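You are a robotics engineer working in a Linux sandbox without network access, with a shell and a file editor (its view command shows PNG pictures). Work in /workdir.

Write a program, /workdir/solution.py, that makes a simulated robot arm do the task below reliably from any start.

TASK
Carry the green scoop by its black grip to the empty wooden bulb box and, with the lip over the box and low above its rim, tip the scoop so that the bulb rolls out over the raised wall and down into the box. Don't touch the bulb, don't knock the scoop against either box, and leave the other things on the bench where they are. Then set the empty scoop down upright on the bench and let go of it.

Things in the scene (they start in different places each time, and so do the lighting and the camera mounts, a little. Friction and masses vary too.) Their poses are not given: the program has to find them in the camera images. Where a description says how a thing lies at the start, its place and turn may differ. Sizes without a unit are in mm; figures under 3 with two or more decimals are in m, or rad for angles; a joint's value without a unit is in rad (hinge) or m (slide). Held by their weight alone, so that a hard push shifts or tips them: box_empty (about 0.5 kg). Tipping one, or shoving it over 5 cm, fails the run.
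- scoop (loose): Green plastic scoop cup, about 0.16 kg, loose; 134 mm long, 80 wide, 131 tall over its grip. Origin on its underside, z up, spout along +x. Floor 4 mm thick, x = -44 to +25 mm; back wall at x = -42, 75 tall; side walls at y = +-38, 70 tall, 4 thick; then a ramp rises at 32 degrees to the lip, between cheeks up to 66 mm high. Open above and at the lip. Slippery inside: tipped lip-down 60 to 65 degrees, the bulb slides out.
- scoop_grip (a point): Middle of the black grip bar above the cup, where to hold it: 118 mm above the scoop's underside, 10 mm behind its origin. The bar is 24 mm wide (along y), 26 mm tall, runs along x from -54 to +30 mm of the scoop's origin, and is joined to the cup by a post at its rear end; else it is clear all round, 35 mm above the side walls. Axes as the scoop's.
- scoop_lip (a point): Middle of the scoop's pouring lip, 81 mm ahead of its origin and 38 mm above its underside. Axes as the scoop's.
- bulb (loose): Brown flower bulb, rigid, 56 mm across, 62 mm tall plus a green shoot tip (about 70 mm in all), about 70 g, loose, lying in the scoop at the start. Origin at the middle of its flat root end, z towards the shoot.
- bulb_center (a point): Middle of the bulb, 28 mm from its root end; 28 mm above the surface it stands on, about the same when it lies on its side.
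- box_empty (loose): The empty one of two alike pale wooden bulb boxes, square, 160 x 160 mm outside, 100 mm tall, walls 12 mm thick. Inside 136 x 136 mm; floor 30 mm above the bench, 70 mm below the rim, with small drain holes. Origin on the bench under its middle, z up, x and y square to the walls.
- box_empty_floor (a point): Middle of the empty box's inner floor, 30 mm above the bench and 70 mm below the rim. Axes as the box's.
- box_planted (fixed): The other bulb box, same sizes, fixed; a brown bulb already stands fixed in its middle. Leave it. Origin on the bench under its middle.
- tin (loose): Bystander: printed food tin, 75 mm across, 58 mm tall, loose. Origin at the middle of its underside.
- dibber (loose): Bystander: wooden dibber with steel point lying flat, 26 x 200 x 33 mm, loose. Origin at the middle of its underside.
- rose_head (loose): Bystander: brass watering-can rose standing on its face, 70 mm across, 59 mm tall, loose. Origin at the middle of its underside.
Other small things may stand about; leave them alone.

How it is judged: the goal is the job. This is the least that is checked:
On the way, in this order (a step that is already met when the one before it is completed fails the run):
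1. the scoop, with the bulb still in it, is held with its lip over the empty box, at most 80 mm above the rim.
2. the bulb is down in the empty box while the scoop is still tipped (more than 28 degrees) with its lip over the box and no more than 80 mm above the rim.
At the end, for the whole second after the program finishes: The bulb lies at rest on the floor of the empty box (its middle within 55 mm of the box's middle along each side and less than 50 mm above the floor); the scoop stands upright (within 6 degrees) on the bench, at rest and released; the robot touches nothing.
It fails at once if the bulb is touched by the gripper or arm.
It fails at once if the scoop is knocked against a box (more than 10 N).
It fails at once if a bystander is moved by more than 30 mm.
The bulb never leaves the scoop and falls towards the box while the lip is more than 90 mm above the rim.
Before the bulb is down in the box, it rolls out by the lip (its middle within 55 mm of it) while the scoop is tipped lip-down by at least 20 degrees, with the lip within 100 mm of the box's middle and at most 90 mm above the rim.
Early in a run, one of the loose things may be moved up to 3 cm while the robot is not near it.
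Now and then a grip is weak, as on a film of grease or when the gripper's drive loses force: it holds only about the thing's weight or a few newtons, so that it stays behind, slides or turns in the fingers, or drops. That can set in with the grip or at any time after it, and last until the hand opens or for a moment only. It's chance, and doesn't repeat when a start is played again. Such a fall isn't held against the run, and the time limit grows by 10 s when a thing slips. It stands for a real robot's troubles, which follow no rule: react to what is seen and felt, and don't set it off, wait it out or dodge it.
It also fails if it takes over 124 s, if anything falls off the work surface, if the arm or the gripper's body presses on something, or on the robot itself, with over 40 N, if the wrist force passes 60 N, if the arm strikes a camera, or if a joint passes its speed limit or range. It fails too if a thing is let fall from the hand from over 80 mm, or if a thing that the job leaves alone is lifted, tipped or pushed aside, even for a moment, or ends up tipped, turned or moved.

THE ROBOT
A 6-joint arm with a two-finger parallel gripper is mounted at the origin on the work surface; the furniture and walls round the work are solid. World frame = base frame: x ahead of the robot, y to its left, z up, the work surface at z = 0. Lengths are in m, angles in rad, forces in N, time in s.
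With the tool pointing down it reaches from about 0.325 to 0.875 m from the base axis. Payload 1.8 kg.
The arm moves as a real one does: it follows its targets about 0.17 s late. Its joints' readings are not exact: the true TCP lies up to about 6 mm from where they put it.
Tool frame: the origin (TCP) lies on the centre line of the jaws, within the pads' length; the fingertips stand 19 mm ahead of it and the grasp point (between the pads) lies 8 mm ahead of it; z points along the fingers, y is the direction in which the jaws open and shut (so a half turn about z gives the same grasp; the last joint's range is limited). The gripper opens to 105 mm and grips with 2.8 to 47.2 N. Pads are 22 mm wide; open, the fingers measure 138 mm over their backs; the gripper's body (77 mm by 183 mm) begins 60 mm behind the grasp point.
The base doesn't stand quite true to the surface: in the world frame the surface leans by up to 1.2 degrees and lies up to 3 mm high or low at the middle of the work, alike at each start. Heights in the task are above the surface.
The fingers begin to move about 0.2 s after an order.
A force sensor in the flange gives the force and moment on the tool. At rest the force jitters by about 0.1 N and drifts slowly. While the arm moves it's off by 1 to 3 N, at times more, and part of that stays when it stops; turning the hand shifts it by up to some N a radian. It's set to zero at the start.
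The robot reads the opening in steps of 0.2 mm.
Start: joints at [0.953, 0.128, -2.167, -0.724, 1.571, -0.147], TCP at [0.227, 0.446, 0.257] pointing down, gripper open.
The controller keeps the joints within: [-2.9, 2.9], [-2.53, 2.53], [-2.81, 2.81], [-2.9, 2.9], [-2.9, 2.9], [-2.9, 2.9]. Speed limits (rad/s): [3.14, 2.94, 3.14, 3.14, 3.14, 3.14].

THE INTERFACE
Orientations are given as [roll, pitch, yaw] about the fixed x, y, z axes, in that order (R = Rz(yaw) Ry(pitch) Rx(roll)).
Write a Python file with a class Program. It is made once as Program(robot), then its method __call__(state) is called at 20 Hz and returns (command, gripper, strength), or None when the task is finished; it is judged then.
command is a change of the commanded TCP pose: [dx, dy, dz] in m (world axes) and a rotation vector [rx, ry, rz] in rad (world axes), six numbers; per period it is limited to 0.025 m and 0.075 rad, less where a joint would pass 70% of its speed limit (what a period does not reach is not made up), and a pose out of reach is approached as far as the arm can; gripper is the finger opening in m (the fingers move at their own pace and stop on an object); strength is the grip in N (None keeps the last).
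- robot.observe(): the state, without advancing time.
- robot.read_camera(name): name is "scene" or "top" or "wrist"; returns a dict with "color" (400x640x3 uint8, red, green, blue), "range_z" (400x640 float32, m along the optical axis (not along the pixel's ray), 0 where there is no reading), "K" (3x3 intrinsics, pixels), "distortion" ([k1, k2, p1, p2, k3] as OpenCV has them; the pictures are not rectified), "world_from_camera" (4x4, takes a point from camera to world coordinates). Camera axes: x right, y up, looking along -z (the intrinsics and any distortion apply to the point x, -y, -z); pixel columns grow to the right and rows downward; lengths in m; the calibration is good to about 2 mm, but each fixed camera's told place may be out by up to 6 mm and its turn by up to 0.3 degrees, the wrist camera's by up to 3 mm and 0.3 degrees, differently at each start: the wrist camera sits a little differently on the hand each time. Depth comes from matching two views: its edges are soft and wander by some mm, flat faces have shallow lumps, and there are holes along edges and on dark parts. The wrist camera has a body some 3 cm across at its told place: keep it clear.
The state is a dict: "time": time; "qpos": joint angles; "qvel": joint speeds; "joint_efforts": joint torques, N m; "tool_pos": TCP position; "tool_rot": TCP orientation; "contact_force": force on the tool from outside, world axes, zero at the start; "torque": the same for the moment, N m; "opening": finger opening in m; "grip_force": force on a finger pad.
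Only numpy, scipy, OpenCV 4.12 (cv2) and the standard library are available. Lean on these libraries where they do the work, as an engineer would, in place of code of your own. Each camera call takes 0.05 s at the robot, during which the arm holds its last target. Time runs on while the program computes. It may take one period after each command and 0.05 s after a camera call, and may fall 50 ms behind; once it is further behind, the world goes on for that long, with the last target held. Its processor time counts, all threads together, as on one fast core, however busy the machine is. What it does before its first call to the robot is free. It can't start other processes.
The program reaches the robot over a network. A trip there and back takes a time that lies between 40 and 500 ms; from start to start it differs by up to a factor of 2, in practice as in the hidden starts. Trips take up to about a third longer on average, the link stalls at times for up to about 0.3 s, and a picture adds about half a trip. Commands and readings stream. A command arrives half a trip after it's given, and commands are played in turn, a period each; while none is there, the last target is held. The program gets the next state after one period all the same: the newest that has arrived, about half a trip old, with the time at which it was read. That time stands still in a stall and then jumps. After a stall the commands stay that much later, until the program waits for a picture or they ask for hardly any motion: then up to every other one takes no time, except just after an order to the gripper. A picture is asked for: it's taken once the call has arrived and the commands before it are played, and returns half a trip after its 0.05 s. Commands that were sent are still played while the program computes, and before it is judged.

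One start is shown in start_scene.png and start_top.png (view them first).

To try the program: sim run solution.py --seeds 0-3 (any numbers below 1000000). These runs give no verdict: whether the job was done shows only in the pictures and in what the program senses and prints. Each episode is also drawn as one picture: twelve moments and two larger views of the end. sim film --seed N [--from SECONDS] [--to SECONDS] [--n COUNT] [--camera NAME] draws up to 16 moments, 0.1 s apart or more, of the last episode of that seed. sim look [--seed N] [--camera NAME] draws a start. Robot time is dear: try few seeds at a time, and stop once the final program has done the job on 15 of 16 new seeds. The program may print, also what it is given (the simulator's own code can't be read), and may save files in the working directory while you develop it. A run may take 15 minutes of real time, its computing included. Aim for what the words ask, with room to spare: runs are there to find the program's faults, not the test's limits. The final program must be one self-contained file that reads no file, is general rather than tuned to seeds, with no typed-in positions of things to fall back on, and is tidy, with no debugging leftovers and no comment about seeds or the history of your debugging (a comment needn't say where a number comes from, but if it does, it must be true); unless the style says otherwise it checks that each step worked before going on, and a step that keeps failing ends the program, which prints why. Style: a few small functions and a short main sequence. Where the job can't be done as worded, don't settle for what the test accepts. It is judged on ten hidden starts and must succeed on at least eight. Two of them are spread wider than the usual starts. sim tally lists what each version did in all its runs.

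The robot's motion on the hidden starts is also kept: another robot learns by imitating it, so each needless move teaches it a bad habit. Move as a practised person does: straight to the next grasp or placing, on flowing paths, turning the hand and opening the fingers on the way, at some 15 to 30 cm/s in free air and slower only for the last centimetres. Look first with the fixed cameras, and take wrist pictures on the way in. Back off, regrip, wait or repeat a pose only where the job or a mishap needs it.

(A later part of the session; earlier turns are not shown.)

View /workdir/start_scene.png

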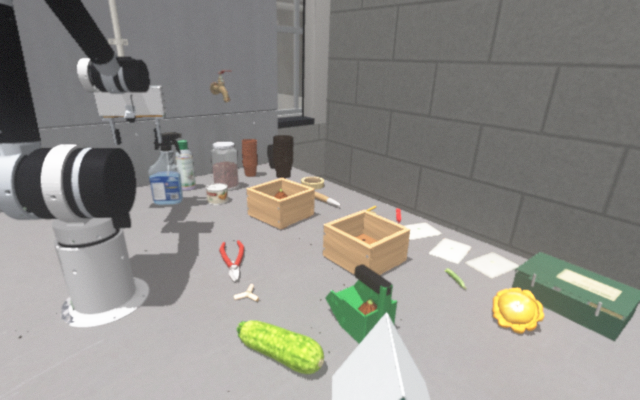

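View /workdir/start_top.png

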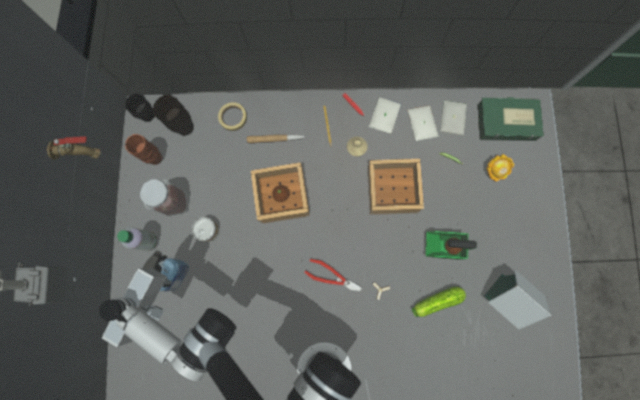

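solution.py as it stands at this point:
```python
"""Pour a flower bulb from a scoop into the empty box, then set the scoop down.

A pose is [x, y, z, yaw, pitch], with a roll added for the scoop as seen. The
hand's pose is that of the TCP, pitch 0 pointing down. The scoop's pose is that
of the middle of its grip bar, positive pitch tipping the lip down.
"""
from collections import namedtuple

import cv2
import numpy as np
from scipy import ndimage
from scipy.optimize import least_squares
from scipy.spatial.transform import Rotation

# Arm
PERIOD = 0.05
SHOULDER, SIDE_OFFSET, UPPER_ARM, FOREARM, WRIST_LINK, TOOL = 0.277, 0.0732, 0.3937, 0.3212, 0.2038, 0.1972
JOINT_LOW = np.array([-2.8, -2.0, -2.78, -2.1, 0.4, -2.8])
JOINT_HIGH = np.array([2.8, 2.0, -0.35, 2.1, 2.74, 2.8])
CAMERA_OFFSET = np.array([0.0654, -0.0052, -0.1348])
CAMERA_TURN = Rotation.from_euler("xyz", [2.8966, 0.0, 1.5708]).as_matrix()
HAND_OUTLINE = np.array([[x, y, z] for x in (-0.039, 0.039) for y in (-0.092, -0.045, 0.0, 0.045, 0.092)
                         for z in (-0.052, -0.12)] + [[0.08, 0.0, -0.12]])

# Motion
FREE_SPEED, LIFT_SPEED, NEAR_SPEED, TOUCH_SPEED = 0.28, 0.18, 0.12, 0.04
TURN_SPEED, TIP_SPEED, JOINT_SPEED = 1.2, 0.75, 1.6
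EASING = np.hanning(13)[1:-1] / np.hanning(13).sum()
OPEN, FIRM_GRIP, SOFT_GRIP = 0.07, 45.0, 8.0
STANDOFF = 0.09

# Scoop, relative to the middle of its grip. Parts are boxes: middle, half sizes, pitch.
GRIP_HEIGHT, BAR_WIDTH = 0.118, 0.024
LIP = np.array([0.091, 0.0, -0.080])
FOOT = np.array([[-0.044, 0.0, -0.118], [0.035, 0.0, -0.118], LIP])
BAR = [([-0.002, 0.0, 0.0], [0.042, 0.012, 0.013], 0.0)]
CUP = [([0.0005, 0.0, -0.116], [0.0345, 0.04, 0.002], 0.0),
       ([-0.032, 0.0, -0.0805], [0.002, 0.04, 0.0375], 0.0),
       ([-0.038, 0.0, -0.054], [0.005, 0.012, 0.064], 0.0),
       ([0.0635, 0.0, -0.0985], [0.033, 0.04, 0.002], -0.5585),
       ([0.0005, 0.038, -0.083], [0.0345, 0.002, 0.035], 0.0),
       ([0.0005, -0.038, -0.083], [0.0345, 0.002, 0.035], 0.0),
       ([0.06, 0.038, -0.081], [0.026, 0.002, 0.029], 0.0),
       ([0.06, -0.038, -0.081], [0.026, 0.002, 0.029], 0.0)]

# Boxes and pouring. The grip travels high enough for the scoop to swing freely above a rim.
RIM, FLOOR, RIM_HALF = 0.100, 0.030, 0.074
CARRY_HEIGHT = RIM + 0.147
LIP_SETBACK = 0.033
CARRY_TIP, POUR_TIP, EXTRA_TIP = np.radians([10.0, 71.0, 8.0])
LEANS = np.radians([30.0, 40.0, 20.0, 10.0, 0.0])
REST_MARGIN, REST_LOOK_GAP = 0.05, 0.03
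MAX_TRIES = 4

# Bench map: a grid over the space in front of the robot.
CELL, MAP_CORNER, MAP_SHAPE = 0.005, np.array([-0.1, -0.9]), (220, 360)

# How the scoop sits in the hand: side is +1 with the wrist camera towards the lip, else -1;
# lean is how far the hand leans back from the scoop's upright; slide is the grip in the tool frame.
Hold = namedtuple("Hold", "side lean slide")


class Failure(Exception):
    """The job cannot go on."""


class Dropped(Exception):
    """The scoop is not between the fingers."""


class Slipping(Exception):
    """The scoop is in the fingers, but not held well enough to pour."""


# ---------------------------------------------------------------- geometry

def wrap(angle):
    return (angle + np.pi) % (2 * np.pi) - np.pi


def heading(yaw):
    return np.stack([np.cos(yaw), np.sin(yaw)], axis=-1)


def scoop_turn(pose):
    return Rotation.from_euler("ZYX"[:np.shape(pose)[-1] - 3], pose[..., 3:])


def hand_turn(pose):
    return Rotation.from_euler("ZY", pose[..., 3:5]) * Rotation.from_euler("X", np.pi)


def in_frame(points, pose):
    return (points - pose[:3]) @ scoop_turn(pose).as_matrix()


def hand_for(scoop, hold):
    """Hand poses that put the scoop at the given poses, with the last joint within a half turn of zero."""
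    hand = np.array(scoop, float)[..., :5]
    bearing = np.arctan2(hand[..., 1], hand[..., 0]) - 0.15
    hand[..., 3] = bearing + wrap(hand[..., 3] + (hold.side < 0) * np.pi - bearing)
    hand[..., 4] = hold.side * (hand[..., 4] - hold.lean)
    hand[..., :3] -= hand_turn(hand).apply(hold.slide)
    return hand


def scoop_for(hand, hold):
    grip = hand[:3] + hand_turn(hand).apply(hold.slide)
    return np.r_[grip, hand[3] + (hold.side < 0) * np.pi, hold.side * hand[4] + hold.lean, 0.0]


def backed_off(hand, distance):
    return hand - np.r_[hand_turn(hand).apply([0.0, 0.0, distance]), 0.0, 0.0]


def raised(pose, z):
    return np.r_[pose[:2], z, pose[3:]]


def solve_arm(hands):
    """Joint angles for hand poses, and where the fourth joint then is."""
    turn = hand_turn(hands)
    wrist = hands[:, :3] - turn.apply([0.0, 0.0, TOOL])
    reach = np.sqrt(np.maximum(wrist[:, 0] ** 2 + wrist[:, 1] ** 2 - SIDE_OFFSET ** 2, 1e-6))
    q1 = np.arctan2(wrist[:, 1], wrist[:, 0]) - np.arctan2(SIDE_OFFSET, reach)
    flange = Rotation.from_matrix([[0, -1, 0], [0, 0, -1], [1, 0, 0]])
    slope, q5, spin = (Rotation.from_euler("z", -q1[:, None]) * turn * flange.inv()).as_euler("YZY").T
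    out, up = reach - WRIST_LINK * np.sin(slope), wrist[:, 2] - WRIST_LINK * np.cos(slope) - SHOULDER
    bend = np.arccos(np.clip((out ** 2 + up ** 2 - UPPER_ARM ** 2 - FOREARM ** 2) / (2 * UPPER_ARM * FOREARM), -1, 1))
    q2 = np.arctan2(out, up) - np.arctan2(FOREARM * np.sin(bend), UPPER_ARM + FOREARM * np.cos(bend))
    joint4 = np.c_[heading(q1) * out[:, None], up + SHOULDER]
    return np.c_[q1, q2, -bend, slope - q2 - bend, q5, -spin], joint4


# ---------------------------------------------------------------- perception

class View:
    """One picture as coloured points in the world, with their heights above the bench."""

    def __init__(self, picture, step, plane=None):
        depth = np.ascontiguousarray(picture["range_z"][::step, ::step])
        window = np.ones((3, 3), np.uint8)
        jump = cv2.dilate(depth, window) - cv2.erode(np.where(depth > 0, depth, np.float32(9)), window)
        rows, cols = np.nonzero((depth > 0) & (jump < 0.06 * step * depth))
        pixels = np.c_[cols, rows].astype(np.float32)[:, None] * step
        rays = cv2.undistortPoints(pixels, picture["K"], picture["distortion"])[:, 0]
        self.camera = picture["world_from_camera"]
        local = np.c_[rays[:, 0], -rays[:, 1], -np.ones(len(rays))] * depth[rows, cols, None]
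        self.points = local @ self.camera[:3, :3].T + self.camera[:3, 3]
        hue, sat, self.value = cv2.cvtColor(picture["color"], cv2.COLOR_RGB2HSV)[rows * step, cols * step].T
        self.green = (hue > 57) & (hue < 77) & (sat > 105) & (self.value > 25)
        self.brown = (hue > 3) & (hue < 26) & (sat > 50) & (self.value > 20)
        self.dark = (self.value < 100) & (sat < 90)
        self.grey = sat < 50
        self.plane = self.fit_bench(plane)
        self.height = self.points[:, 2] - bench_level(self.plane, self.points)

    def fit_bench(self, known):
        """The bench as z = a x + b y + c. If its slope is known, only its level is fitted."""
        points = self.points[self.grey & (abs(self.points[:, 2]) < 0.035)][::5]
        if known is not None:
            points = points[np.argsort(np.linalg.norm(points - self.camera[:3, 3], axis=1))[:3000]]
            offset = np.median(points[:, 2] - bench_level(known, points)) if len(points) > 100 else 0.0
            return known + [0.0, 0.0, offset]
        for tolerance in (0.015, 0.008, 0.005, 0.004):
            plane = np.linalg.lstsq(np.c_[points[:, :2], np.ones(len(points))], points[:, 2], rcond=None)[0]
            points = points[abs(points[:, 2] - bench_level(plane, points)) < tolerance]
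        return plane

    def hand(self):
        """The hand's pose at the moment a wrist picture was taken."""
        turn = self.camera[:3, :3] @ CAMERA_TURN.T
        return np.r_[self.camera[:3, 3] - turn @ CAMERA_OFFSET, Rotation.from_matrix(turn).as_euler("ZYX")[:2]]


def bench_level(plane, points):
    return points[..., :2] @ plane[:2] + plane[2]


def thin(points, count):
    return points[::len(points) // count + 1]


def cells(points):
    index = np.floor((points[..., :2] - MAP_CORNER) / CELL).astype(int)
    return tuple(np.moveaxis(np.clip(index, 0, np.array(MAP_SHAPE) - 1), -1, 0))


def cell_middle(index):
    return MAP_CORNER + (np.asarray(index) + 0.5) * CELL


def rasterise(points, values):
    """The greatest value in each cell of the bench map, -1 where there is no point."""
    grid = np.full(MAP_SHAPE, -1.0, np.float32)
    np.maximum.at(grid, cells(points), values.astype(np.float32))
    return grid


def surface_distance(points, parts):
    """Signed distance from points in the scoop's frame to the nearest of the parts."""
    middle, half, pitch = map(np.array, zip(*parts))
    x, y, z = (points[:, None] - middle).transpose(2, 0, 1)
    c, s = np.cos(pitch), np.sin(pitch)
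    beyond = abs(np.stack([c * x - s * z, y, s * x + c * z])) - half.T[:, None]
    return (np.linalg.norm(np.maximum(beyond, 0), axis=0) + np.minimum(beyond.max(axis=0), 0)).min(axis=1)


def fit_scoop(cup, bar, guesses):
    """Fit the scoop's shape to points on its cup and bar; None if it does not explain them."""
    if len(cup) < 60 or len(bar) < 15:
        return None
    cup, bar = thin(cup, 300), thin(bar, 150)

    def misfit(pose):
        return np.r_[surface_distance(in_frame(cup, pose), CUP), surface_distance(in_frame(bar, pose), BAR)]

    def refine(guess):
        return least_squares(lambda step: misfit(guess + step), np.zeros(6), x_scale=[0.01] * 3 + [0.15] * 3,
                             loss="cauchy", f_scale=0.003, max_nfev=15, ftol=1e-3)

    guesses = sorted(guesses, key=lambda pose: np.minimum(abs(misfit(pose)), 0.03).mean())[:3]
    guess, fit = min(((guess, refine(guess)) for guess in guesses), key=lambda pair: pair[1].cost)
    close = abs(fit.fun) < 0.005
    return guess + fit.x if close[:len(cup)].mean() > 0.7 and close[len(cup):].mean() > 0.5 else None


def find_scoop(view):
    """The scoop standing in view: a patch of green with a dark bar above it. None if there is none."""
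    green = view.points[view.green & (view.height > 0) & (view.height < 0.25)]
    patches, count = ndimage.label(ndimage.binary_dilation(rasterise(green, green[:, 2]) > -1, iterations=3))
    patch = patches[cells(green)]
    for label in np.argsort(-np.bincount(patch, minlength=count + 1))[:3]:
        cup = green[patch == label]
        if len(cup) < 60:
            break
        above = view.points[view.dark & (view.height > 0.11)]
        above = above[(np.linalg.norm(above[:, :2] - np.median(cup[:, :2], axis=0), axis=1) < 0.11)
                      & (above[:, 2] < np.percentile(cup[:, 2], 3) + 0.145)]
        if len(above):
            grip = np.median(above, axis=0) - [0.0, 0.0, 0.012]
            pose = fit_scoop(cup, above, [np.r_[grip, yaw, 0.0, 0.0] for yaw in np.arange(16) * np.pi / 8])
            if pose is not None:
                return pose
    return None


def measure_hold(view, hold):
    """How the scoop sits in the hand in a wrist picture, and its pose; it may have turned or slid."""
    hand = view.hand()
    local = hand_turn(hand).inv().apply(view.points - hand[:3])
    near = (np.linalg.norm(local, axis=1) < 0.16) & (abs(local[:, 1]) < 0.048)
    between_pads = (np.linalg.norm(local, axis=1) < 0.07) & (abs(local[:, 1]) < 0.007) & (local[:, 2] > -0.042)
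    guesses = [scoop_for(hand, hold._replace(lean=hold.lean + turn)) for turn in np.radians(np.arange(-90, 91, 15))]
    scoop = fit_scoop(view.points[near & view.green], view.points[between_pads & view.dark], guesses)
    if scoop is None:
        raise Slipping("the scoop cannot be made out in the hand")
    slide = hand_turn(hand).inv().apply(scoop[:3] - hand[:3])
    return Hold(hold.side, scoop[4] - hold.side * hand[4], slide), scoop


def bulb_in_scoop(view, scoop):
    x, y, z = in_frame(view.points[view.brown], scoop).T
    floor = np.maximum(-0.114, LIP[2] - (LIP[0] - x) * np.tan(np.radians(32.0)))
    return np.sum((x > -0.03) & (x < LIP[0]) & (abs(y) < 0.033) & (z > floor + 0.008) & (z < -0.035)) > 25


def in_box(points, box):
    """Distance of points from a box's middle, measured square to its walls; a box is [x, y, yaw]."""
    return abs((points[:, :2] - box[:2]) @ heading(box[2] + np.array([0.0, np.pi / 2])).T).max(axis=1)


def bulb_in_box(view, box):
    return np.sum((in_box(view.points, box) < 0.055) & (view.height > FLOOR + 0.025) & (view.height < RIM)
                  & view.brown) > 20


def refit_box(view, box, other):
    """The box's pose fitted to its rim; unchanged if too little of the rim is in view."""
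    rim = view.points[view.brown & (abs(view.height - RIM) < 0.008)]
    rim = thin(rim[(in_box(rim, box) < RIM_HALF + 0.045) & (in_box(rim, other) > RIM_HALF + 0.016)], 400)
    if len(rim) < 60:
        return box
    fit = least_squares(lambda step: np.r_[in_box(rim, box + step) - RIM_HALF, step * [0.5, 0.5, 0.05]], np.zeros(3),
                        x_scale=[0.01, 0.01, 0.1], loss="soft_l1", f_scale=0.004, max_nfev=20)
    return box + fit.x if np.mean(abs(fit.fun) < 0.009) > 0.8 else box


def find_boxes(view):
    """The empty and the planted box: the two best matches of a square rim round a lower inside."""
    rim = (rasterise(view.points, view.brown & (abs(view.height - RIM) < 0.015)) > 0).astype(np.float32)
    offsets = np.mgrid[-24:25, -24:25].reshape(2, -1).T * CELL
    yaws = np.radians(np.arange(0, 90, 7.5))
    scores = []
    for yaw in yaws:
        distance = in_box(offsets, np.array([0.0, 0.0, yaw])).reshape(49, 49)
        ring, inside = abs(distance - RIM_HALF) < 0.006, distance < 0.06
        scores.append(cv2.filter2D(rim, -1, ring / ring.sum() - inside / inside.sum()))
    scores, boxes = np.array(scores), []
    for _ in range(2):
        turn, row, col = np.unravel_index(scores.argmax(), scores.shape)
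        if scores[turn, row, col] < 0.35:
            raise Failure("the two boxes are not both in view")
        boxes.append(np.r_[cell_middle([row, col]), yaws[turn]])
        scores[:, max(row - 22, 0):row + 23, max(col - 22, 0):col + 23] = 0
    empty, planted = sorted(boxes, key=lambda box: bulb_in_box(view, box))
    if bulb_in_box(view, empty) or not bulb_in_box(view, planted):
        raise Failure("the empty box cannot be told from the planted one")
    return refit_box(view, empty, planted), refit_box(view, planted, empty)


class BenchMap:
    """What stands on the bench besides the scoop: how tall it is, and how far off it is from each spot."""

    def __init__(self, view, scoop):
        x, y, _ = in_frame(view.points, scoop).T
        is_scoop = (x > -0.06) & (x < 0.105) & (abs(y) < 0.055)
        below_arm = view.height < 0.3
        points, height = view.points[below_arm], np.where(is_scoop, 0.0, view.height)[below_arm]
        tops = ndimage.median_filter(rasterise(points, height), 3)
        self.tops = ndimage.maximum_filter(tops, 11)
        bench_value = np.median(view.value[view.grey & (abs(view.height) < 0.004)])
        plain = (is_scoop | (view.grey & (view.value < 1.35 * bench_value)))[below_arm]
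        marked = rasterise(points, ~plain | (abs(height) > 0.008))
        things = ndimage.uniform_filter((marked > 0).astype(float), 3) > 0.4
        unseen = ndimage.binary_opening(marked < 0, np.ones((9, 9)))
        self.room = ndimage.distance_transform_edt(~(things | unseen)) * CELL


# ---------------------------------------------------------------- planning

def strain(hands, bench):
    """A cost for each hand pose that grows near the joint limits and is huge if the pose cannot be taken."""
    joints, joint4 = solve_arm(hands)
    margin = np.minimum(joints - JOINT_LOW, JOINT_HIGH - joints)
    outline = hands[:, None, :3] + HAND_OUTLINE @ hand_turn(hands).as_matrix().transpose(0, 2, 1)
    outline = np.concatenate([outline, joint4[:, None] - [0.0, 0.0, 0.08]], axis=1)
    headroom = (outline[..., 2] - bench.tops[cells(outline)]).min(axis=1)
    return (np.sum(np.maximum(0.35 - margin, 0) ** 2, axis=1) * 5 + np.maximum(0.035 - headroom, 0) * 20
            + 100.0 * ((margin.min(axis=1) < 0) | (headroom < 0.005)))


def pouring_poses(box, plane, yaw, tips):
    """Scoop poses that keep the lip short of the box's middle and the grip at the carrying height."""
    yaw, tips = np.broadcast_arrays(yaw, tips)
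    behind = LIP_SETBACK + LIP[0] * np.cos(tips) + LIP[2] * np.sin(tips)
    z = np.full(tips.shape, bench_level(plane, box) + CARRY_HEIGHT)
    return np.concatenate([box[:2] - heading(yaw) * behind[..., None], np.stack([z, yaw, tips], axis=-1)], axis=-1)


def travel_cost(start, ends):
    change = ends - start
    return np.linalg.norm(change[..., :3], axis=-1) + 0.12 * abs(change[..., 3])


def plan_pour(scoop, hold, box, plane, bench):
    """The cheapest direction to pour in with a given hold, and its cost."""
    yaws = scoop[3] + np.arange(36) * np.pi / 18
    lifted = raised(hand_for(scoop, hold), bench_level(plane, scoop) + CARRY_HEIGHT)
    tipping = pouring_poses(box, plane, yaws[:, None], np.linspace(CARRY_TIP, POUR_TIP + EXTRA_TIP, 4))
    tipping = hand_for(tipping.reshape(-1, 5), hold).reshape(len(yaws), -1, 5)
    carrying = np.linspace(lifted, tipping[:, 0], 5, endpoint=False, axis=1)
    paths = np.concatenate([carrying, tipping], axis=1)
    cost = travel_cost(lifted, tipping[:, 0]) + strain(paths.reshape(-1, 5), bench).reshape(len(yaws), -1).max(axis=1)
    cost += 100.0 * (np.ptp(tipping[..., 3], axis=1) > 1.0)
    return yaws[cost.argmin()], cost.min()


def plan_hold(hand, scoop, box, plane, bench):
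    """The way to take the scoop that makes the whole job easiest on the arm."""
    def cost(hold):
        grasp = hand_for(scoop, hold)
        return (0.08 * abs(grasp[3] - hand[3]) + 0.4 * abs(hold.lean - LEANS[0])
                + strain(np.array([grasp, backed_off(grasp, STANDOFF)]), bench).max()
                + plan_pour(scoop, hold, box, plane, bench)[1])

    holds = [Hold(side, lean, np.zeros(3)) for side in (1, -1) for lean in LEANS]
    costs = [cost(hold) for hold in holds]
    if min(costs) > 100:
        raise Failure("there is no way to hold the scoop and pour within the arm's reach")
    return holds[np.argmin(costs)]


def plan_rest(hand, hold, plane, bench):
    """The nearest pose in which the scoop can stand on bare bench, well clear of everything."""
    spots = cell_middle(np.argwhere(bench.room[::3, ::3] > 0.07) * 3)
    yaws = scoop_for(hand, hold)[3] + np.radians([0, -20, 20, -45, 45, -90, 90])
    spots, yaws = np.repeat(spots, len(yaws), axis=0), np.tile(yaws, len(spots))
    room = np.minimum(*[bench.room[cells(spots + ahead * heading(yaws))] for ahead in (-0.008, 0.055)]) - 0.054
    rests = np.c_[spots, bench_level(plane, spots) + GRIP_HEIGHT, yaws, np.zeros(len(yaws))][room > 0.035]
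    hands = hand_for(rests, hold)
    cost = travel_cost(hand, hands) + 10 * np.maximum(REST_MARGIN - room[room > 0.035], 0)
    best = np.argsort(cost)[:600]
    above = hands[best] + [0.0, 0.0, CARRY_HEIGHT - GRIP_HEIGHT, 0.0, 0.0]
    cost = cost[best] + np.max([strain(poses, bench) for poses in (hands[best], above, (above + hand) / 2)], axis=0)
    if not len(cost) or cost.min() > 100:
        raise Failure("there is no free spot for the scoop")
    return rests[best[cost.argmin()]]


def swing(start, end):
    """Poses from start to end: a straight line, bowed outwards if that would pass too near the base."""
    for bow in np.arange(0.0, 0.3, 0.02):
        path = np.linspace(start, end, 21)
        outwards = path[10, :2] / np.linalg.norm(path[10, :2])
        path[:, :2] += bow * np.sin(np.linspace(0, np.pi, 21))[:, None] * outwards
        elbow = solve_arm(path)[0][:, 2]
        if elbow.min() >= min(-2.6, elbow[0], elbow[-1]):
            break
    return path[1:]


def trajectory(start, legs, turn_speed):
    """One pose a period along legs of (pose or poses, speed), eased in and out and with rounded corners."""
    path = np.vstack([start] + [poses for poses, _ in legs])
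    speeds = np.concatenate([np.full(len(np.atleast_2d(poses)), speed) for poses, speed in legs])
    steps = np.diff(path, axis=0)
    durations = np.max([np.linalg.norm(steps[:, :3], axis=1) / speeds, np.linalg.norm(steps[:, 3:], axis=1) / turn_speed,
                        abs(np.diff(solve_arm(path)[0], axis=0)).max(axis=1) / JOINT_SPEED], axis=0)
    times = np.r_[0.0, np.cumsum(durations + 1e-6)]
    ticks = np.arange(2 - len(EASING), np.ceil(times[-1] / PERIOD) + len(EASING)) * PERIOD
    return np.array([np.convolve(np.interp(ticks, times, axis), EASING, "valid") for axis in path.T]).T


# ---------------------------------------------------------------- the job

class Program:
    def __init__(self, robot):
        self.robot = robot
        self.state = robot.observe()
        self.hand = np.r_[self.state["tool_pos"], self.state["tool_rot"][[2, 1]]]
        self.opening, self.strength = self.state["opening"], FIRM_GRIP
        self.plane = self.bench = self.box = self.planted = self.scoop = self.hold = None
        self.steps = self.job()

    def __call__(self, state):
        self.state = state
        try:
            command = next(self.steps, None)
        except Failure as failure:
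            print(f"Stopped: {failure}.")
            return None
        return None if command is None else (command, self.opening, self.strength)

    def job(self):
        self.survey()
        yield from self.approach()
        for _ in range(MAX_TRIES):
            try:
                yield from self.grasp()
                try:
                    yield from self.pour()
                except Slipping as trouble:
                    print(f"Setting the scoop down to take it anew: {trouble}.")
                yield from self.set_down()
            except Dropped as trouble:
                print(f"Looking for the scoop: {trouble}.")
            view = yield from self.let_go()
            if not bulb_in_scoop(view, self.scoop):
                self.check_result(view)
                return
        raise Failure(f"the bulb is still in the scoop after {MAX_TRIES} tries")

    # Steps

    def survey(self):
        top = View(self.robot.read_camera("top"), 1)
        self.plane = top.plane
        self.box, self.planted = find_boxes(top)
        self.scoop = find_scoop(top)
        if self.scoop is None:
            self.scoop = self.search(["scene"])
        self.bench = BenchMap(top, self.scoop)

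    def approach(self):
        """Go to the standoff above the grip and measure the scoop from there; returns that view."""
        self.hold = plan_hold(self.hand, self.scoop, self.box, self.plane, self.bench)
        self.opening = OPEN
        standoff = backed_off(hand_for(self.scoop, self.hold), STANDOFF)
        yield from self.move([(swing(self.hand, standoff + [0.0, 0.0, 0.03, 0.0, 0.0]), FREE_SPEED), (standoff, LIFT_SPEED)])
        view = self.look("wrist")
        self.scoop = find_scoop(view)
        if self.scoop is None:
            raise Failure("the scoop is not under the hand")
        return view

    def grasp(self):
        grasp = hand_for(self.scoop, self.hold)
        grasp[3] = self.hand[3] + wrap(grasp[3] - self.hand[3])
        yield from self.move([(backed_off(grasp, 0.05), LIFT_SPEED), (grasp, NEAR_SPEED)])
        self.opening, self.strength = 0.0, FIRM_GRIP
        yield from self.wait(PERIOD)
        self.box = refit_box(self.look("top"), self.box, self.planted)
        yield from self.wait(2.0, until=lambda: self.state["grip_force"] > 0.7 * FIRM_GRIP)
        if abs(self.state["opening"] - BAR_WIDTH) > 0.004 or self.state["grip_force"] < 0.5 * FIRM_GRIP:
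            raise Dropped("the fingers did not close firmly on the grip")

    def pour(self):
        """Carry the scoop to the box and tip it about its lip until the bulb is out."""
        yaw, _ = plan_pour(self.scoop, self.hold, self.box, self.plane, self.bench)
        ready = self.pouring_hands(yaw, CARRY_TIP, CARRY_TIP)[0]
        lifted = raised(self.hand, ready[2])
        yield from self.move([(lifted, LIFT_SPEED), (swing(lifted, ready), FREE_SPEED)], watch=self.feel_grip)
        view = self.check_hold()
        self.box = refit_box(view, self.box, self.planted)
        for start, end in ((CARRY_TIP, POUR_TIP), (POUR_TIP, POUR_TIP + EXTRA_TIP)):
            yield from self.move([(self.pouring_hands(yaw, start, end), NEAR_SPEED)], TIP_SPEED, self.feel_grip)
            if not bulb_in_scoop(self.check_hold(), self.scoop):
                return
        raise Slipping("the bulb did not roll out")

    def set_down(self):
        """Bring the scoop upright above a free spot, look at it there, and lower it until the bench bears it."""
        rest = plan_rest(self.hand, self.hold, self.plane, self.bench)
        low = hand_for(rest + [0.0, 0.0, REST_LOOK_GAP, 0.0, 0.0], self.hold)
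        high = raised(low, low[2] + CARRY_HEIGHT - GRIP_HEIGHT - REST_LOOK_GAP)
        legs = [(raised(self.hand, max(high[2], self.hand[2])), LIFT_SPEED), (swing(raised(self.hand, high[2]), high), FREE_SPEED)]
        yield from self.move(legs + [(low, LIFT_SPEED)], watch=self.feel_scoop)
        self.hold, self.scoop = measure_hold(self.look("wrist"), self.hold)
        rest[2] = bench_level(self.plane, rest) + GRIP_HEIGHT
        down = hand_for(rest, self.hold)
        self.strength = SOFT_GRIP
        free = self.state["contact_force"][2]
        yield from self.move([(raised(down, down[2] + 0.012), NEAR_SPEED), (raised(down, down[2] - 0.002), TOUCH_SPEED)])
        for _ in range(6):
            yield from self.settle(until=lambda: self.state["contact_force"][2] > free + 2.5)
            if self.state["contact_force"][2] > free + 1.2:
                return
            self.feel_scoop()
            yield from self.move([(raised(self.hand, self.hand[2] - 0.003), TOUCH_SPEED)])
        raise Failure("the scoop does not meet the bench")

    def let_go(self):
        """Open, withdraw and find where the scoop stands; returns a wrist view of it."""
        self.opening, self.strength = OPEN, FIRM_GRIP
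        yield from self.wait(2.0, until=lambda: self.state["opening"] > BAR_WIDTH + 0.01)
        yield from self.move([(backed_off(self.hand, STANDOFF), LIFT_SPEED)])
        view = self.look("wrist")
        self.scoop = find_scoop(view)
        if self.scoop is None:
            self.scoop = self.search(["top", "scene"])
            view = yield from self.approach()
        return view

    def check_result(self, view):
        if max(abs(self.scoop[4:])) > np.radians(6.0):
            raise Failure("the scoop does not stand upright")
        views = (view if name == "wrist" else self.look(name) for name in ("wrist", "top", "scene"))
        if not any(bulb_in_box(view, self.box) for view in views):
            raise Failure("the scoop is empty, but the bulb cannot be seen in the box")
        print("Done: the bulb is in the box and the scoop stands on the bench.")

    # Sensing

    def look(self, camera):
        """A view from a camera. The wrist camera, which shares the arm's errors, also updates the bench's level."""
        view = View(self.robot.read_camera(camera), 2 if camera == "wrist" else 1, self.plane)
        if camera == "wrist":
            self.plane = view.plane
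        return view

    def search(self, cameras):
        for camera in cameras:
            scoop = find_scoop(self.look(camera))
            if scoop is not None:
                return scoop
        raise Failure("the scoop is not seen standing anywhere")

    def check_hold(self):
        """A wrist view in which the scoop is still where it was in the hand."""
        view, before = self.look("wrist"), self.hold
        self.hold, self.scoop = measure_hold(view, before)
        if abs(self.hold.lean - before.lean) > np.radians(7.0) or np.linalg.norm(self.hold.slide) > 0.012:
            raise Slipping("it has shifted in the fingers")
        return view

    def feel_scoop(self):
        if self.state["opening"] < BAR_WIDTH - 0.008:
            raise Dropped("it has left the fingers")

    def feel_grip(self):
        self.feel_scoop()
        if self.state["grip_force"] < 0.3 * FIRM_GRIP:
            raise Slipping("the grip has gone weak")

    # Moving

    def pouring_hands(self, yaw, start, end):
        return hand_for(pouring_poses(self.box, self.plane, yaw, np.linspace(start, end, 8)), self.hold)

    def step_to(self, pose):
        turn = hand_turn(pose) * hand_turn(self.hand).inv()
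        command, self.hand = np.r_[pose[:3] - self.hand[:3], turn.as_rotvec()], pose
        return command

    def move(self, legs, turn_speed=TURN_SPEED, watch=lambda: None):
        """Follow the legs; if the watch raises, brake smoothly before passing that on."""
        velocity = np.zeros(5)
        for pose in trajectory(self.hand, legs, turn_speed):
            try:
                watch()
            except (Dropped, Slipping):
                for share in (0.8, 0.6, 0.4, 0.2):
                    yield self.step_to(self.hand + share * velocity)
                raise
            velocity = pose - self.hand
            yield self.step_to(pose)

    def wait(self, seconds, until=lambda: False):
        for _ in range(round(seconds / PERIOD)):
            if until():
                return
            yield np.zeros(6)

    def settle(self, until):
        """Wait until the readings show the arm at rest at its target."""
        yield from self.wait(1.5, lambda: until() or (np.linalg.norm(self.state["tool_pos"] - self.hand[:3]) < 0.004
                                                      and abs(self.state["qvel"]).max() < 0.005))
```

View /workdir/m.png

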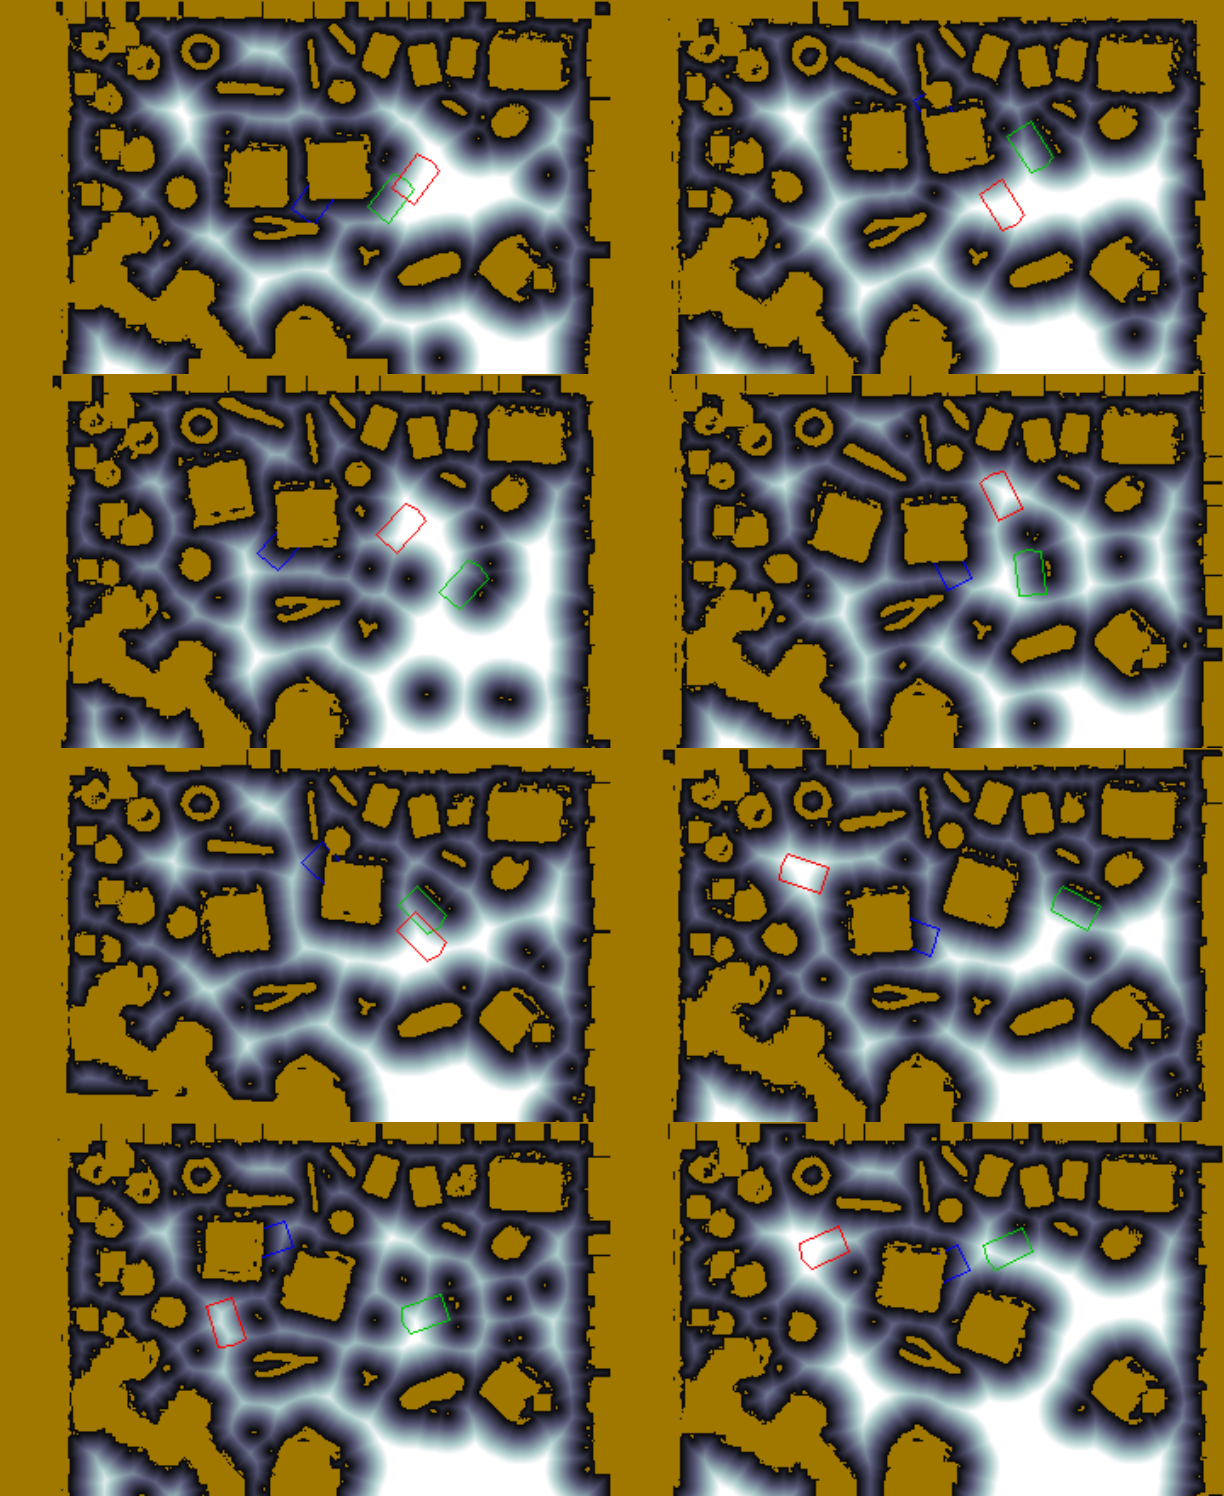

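```bash
cd /workdir; python3 - <<'E'
s=open('solution.py').read()
a=s.index('def surface_distance');b=s.index('def find_scoop')
s=s[:a]+'''def in_parts(points, parts):
    """Points of the scoop's frame in each part's own frame, indexed by axis, point and part."""
    x, y, z = (points[:, None] - parts[:, :3]).transpose(2, 0, 1)
    c, s = np.cos(parts[:, 6]), np.sin(parts[:, 6])
    return np.stack([c * x - s * z, y, s * x + c * z])


def cup_distance(points, eye):
    """Distance from points to the nearest of the cup's plates, each taken on the side that faces the eye."""
    half = CUP[:, 3:6].T[:, None]
    thickness = half * (half == half.min(axis=0))
    beyond = abs(in_parts(points, CUP) - thickness * np.sign(in_parts(eye[None], CUP))) - (half - thickness)
    return np.linalg.norm(np.maximum(beyond, 0), axis=0).min(axis=1)


def bar_distance(points):
    """Signed distance from points to the grip bar, whose edges are rounded."""
    beyond = abs(points - BAR_MIDDLE) - (BAR_HALF - BAR_ROUNDING)
    return np.linalg.norm(np.maximum(beyond, 0), axis=1) + np.minimum(beyond.max(axis=1), 0) - BAR_ROUNDING


def fit_scoop(view, cup, bar, guesses):
    """Fit the scoop's shape to points on its cup and bar; None if it does not explain them."""
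    if len(cup) < 60 or len(bar) < 15:
        return None
    cup, bar = thin(cup, 300), thin(bar, 150)
    points = np.vstack([cup, bar, view.camera[:3, 3]])

    def misfit(pose):
        local = in_frame(points, pose)
        return np.r_[cup_distance(local[:len(cup)], local[-1]), bar_distance(local[len(cup):-1])]

    def refine(guess):
        return least_squares(lambda step: misfit(guess + step), np.zeros(6), x_scale=[0.01] * 3 + [0.15] * 3,
                             loss="soft_l1", f_scale=0.002, max_nfev=25, ftol=1e-4)

    guesses = sorted(guesses, key=lambda pose: np.minimum(abs(misfit(pose)), 0.03).mean())[:2]
    guess, fit = min(((guess, refine(guess)) for guess in guesses), key=lambda pair: pair[1].cost)
    close = abs(fit.fun) < 0.006
    return guess + fit.x if close[:len(cup)].mean() > 0.7 and close[len(cup):].mean() > 0.5 else None


'''+s[b:]
s=s.replace("fit_scoop(cup, above,","fit_scoop(view, cup, above,").replace("fit_scoop(view.points[near","fit_scoop(view, view.points[near")
a=s.index('# Scoop, relative');b=s.index('# Boxes and pouring')
s=s[:a]+'''# Scoop, relative to the middle of its grip. The cup's plates are given by middle, half sizes and pitch.
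GRIP_HEIGHT, BAR_WIDTH = 0.118, 0.024
LIP = np.array([0.091, 0.0, -0.080])
BAR_MIDDLE, BAR_HALF, BAR_ROUNDING = np.array([-0.002, 0.0, 0.0]), np.array([0.042, 0.012, 0.013]), 0.005
CUP = np.array([[0.0005, 0.0, -0.116, 0.0345, 0.04, 0.002, 0.0],  # floor
                [-0.032, 0.0, -0.0805, 0.002, 0.04, 0.0375, 0.0],  # back wall
                [-0.038, 0.0, -0.054, 0.005, 0.012, 0.064, 0.0],  # post
                [0.0635, 0.0, -0.0985, 0.033, 0.04, 0.002, -0.5585],  # ramp
                [0.0005, 0.038, -0.083, 0.0345, 0.002, 0.035, 0.0],  # side walls
                [0.0005, -0.038, -0.083, 0.0345, 0.002, 0.035, 0.0],
                [0.06, 0.038, -0.081, 0.026, 0.002, 0.029, 0.0],  # cheeks
                [0.06, -0.038, -0.081, 0.026, 0.002, 0.029, 0.0]])

'''+s[b:]
s=s.replace("""        things = ndimage.uniform_filter((marked > 0).astype(float), 3) > 0.4
""","""        blobs, _ = ndimage.label(marked > 0, np.ones((3, 3)))
        things = (blobs > 0) & (np.bincount(blobs.ravel())[blobs] >= 14)
""").replace("(x > -0.06) & (x < 0.105) & (abs(y) < 0.055)","(x > -0.07) & (x < 0.11) & (abs(y) < 0.065) & ((abs(y) < 0.045) | ~view.brown)").replace("abs(height) > 0.008","abs(height) > 0.009")
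open('solution.py','w').write(s)
E
sed -i 's/print(abs(solve_arm(H)\[0\]-np.array(\[l\[.qpos.\] for l in log\])).max(0))/print(np.median(abs(solve_arm(H)[0]-np.array([l["qpos"] for l in log]))[:200],0))/' off.py
OMP_NUM_THREADS=1 python3 off.py
```

View /workdir/m.png

```text
[0.    0.    0.001 0.002 0.001 0.001]
0 [ 0.496 -0.09   0.048] [ 0.404 -0.24   0.125  5.653 -0.007 -0.102] [ 0.391 -0.245  0.123 -0.632 -0.051 -0.001] (1, np.float64(0.17453292519943295)) -0.63 0.22 [ 0.503 -0.297  0.124 -0.63   0.   ] [0.059 0.102 0.028 0.045 0.027 0.02 ]
1 [ 0.585 -0.111  0.192] [ 0.583 -0.322  0.12   3.728 -0.018  0.019] None (-1, np.float64(0.5235987755982988)) -2.56 0.29 [ 0.412 -0.223  0.12   3.728  0.   ] [0.036 0.092 0.017 0.037 0.026 0.021]
2 [ 0.572 -0.001  0.057] [ 0.368 -0.456  0.121  5.565 -0.016  0.018] [ 0.362 -0.452  0.117  5.58  -0.014  0.01 ] (1, np.float64(0.3490658503988659)) -0.72 0.55 [ 0.547 -0.208  0.122 -0.718  0.   ] [0.036 0.092 0.021 0.038 0.027 0.029]
3 [ 0.53  -0.049  0.038] [ 0.398 -0.331  0.127  0.083 -0.018  0.045] [ 0.394 -0.318  0.116  0.083 -0.01  -0.018] (1, np.float64(0.3490658503988659)) 0.43 0.28 [ 0.623 -0.253  0.124  0.432  0.   ] [0.031 0.091 0.02  0.037 0.027 0.022]
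4 [ 0.574 -0.136  1.47 ] [ 0.534 -0.332  0.117  3.921 -0.069 -0.003] None (-1, np.float64(0.5235987755982988)) -2.36 0.3 [ 0.518 -0.328  0.118  3.921  0.   ] [0.032 0.094 0.018 0.037 0.027 0.02 ]
5 [0.482 0.107 0.094] [ 0.518 -0.479  0.111  1.081 -0.051 -0.013] [ 0.523 -0.474  0.12   1.057 -0.002  0.008] (1, np.float64(0.5235987755982988)) 1.26 0.51 [0.623 0.318 0.111 1.255 0.   ] [0.033 0.096 0.02  0.038 0.027 0.02 ]
6 [ 0.617  0.21  -0.04 ] [ 0.442 -0.368  0.123  1.851 -0.001  0.009] [ 0.438 -0.363  0.123  1.841  0.008 -0.012] (-1, np.float64(0.5235987755982988)) 1.85 0.52 [0.427 0.197 0.12  1.851 0.   ] [0.031 0.093 0.026 0.037 0.027 0.022]
7 [0.531 0.018 1.448] [ 0.632 -0.281  0.124  2.004  0.001  0.017] [ 0.624 -0.283  0.119  2.014  0.036 -0.01 ] (-1, np.float64(0.5235987755982988)) 2.0 0.21 [0.578 0.213 0.123 2.004 0.   ] [0.032 0.093 0.024 0.038 0.026 0.023]
[ 0.006 -0.002 -0.007] [ 0.523 -0.471  0.116  1.068 -0.008 -0.005] True None None False [0.46 0.11 0.  ] 0.029 0.002
[ 0.006 -0.002 -0.007] [ 0.523 -0.471  0.115  1.065 -0.012 -0.001] True None None False [0.46 0.11 0.  ] 0.028 0.002
[ 0.006 -0.002 -0.006] [ 0.518 -0.469  0.116  1.081  0.006 -0.01 ] False Hold(side=1, lean=np.float64(0.49855517797086224), slide=array([0.002, 0.001, 0.014])) [ 0.518 -0.469  0.116  1.081 -0.004 -0.007] False [0.46 0.11 0.  ] 0.029 0.035
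[ 0.006 -0.002 -0.006] [ 0.518 -0.466  0.236  1.103  0.005 -0.013] False Hold(side=1, lean=np.float64(0.4983526801829154), slide=array([0.002, 0.   , 0.014])) [ 0.518 -0.466  0.235  1.092 -0.007 -0.011] False [0.46 0.11 0.  ] 0.026 0.024
[ 0.006 -0.002 -0.005] [0.391 0.075 0.272 0.305 0.012 0.001] False Hold(side=1, lean=np.float64(0.49874048034695295), slide=array([0.002, 0.001, 0.014])) [ 0.391  0.075  0.272  0.306  0.01  -0.001] False [0.457 0.12  0.077] 0.031 0.027
[ 0.006 -0.002 -0.007] [ 0.46   0.107  0.281  3.406 -0.261 -0.   ] True Hold(side=1, lean=np.float64(0.49379332246247254), slide=array([0.002, 0.   , 0.014])) [ 0.446  0.104  0.282  0.291  0.67  -0.006] True [0.459 0.121 0.085] 0.035 0.031
[ 0.006 -0.002 -0.007] None False Hold(side=1, lean=np.float64(0.48351776132702673), slide=array([0.002, 0.001, 0.014])) [0.505 0.121 0.266 0.322 1.184 0.027] False [0.459 0.122 0.08 ] 0.037 0.036
[ 0.006 -0.002 -0.007] None False Hold(side=1, lean=np.float64(0.48680825218464174), slide=array([0.002, 0.   , 0.014])) [0.509 0.123 0.263 0.297 1.235 0.003] False [0.459 0.122 0.08 ] 0.04 0.032
[ 0.006 -0.002 -0.005] [ 0.377 -0.149  0.116  1.219 -0.006 -0.004] False None None False [0.458 0.121 0.084] 0.028 0.004
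```

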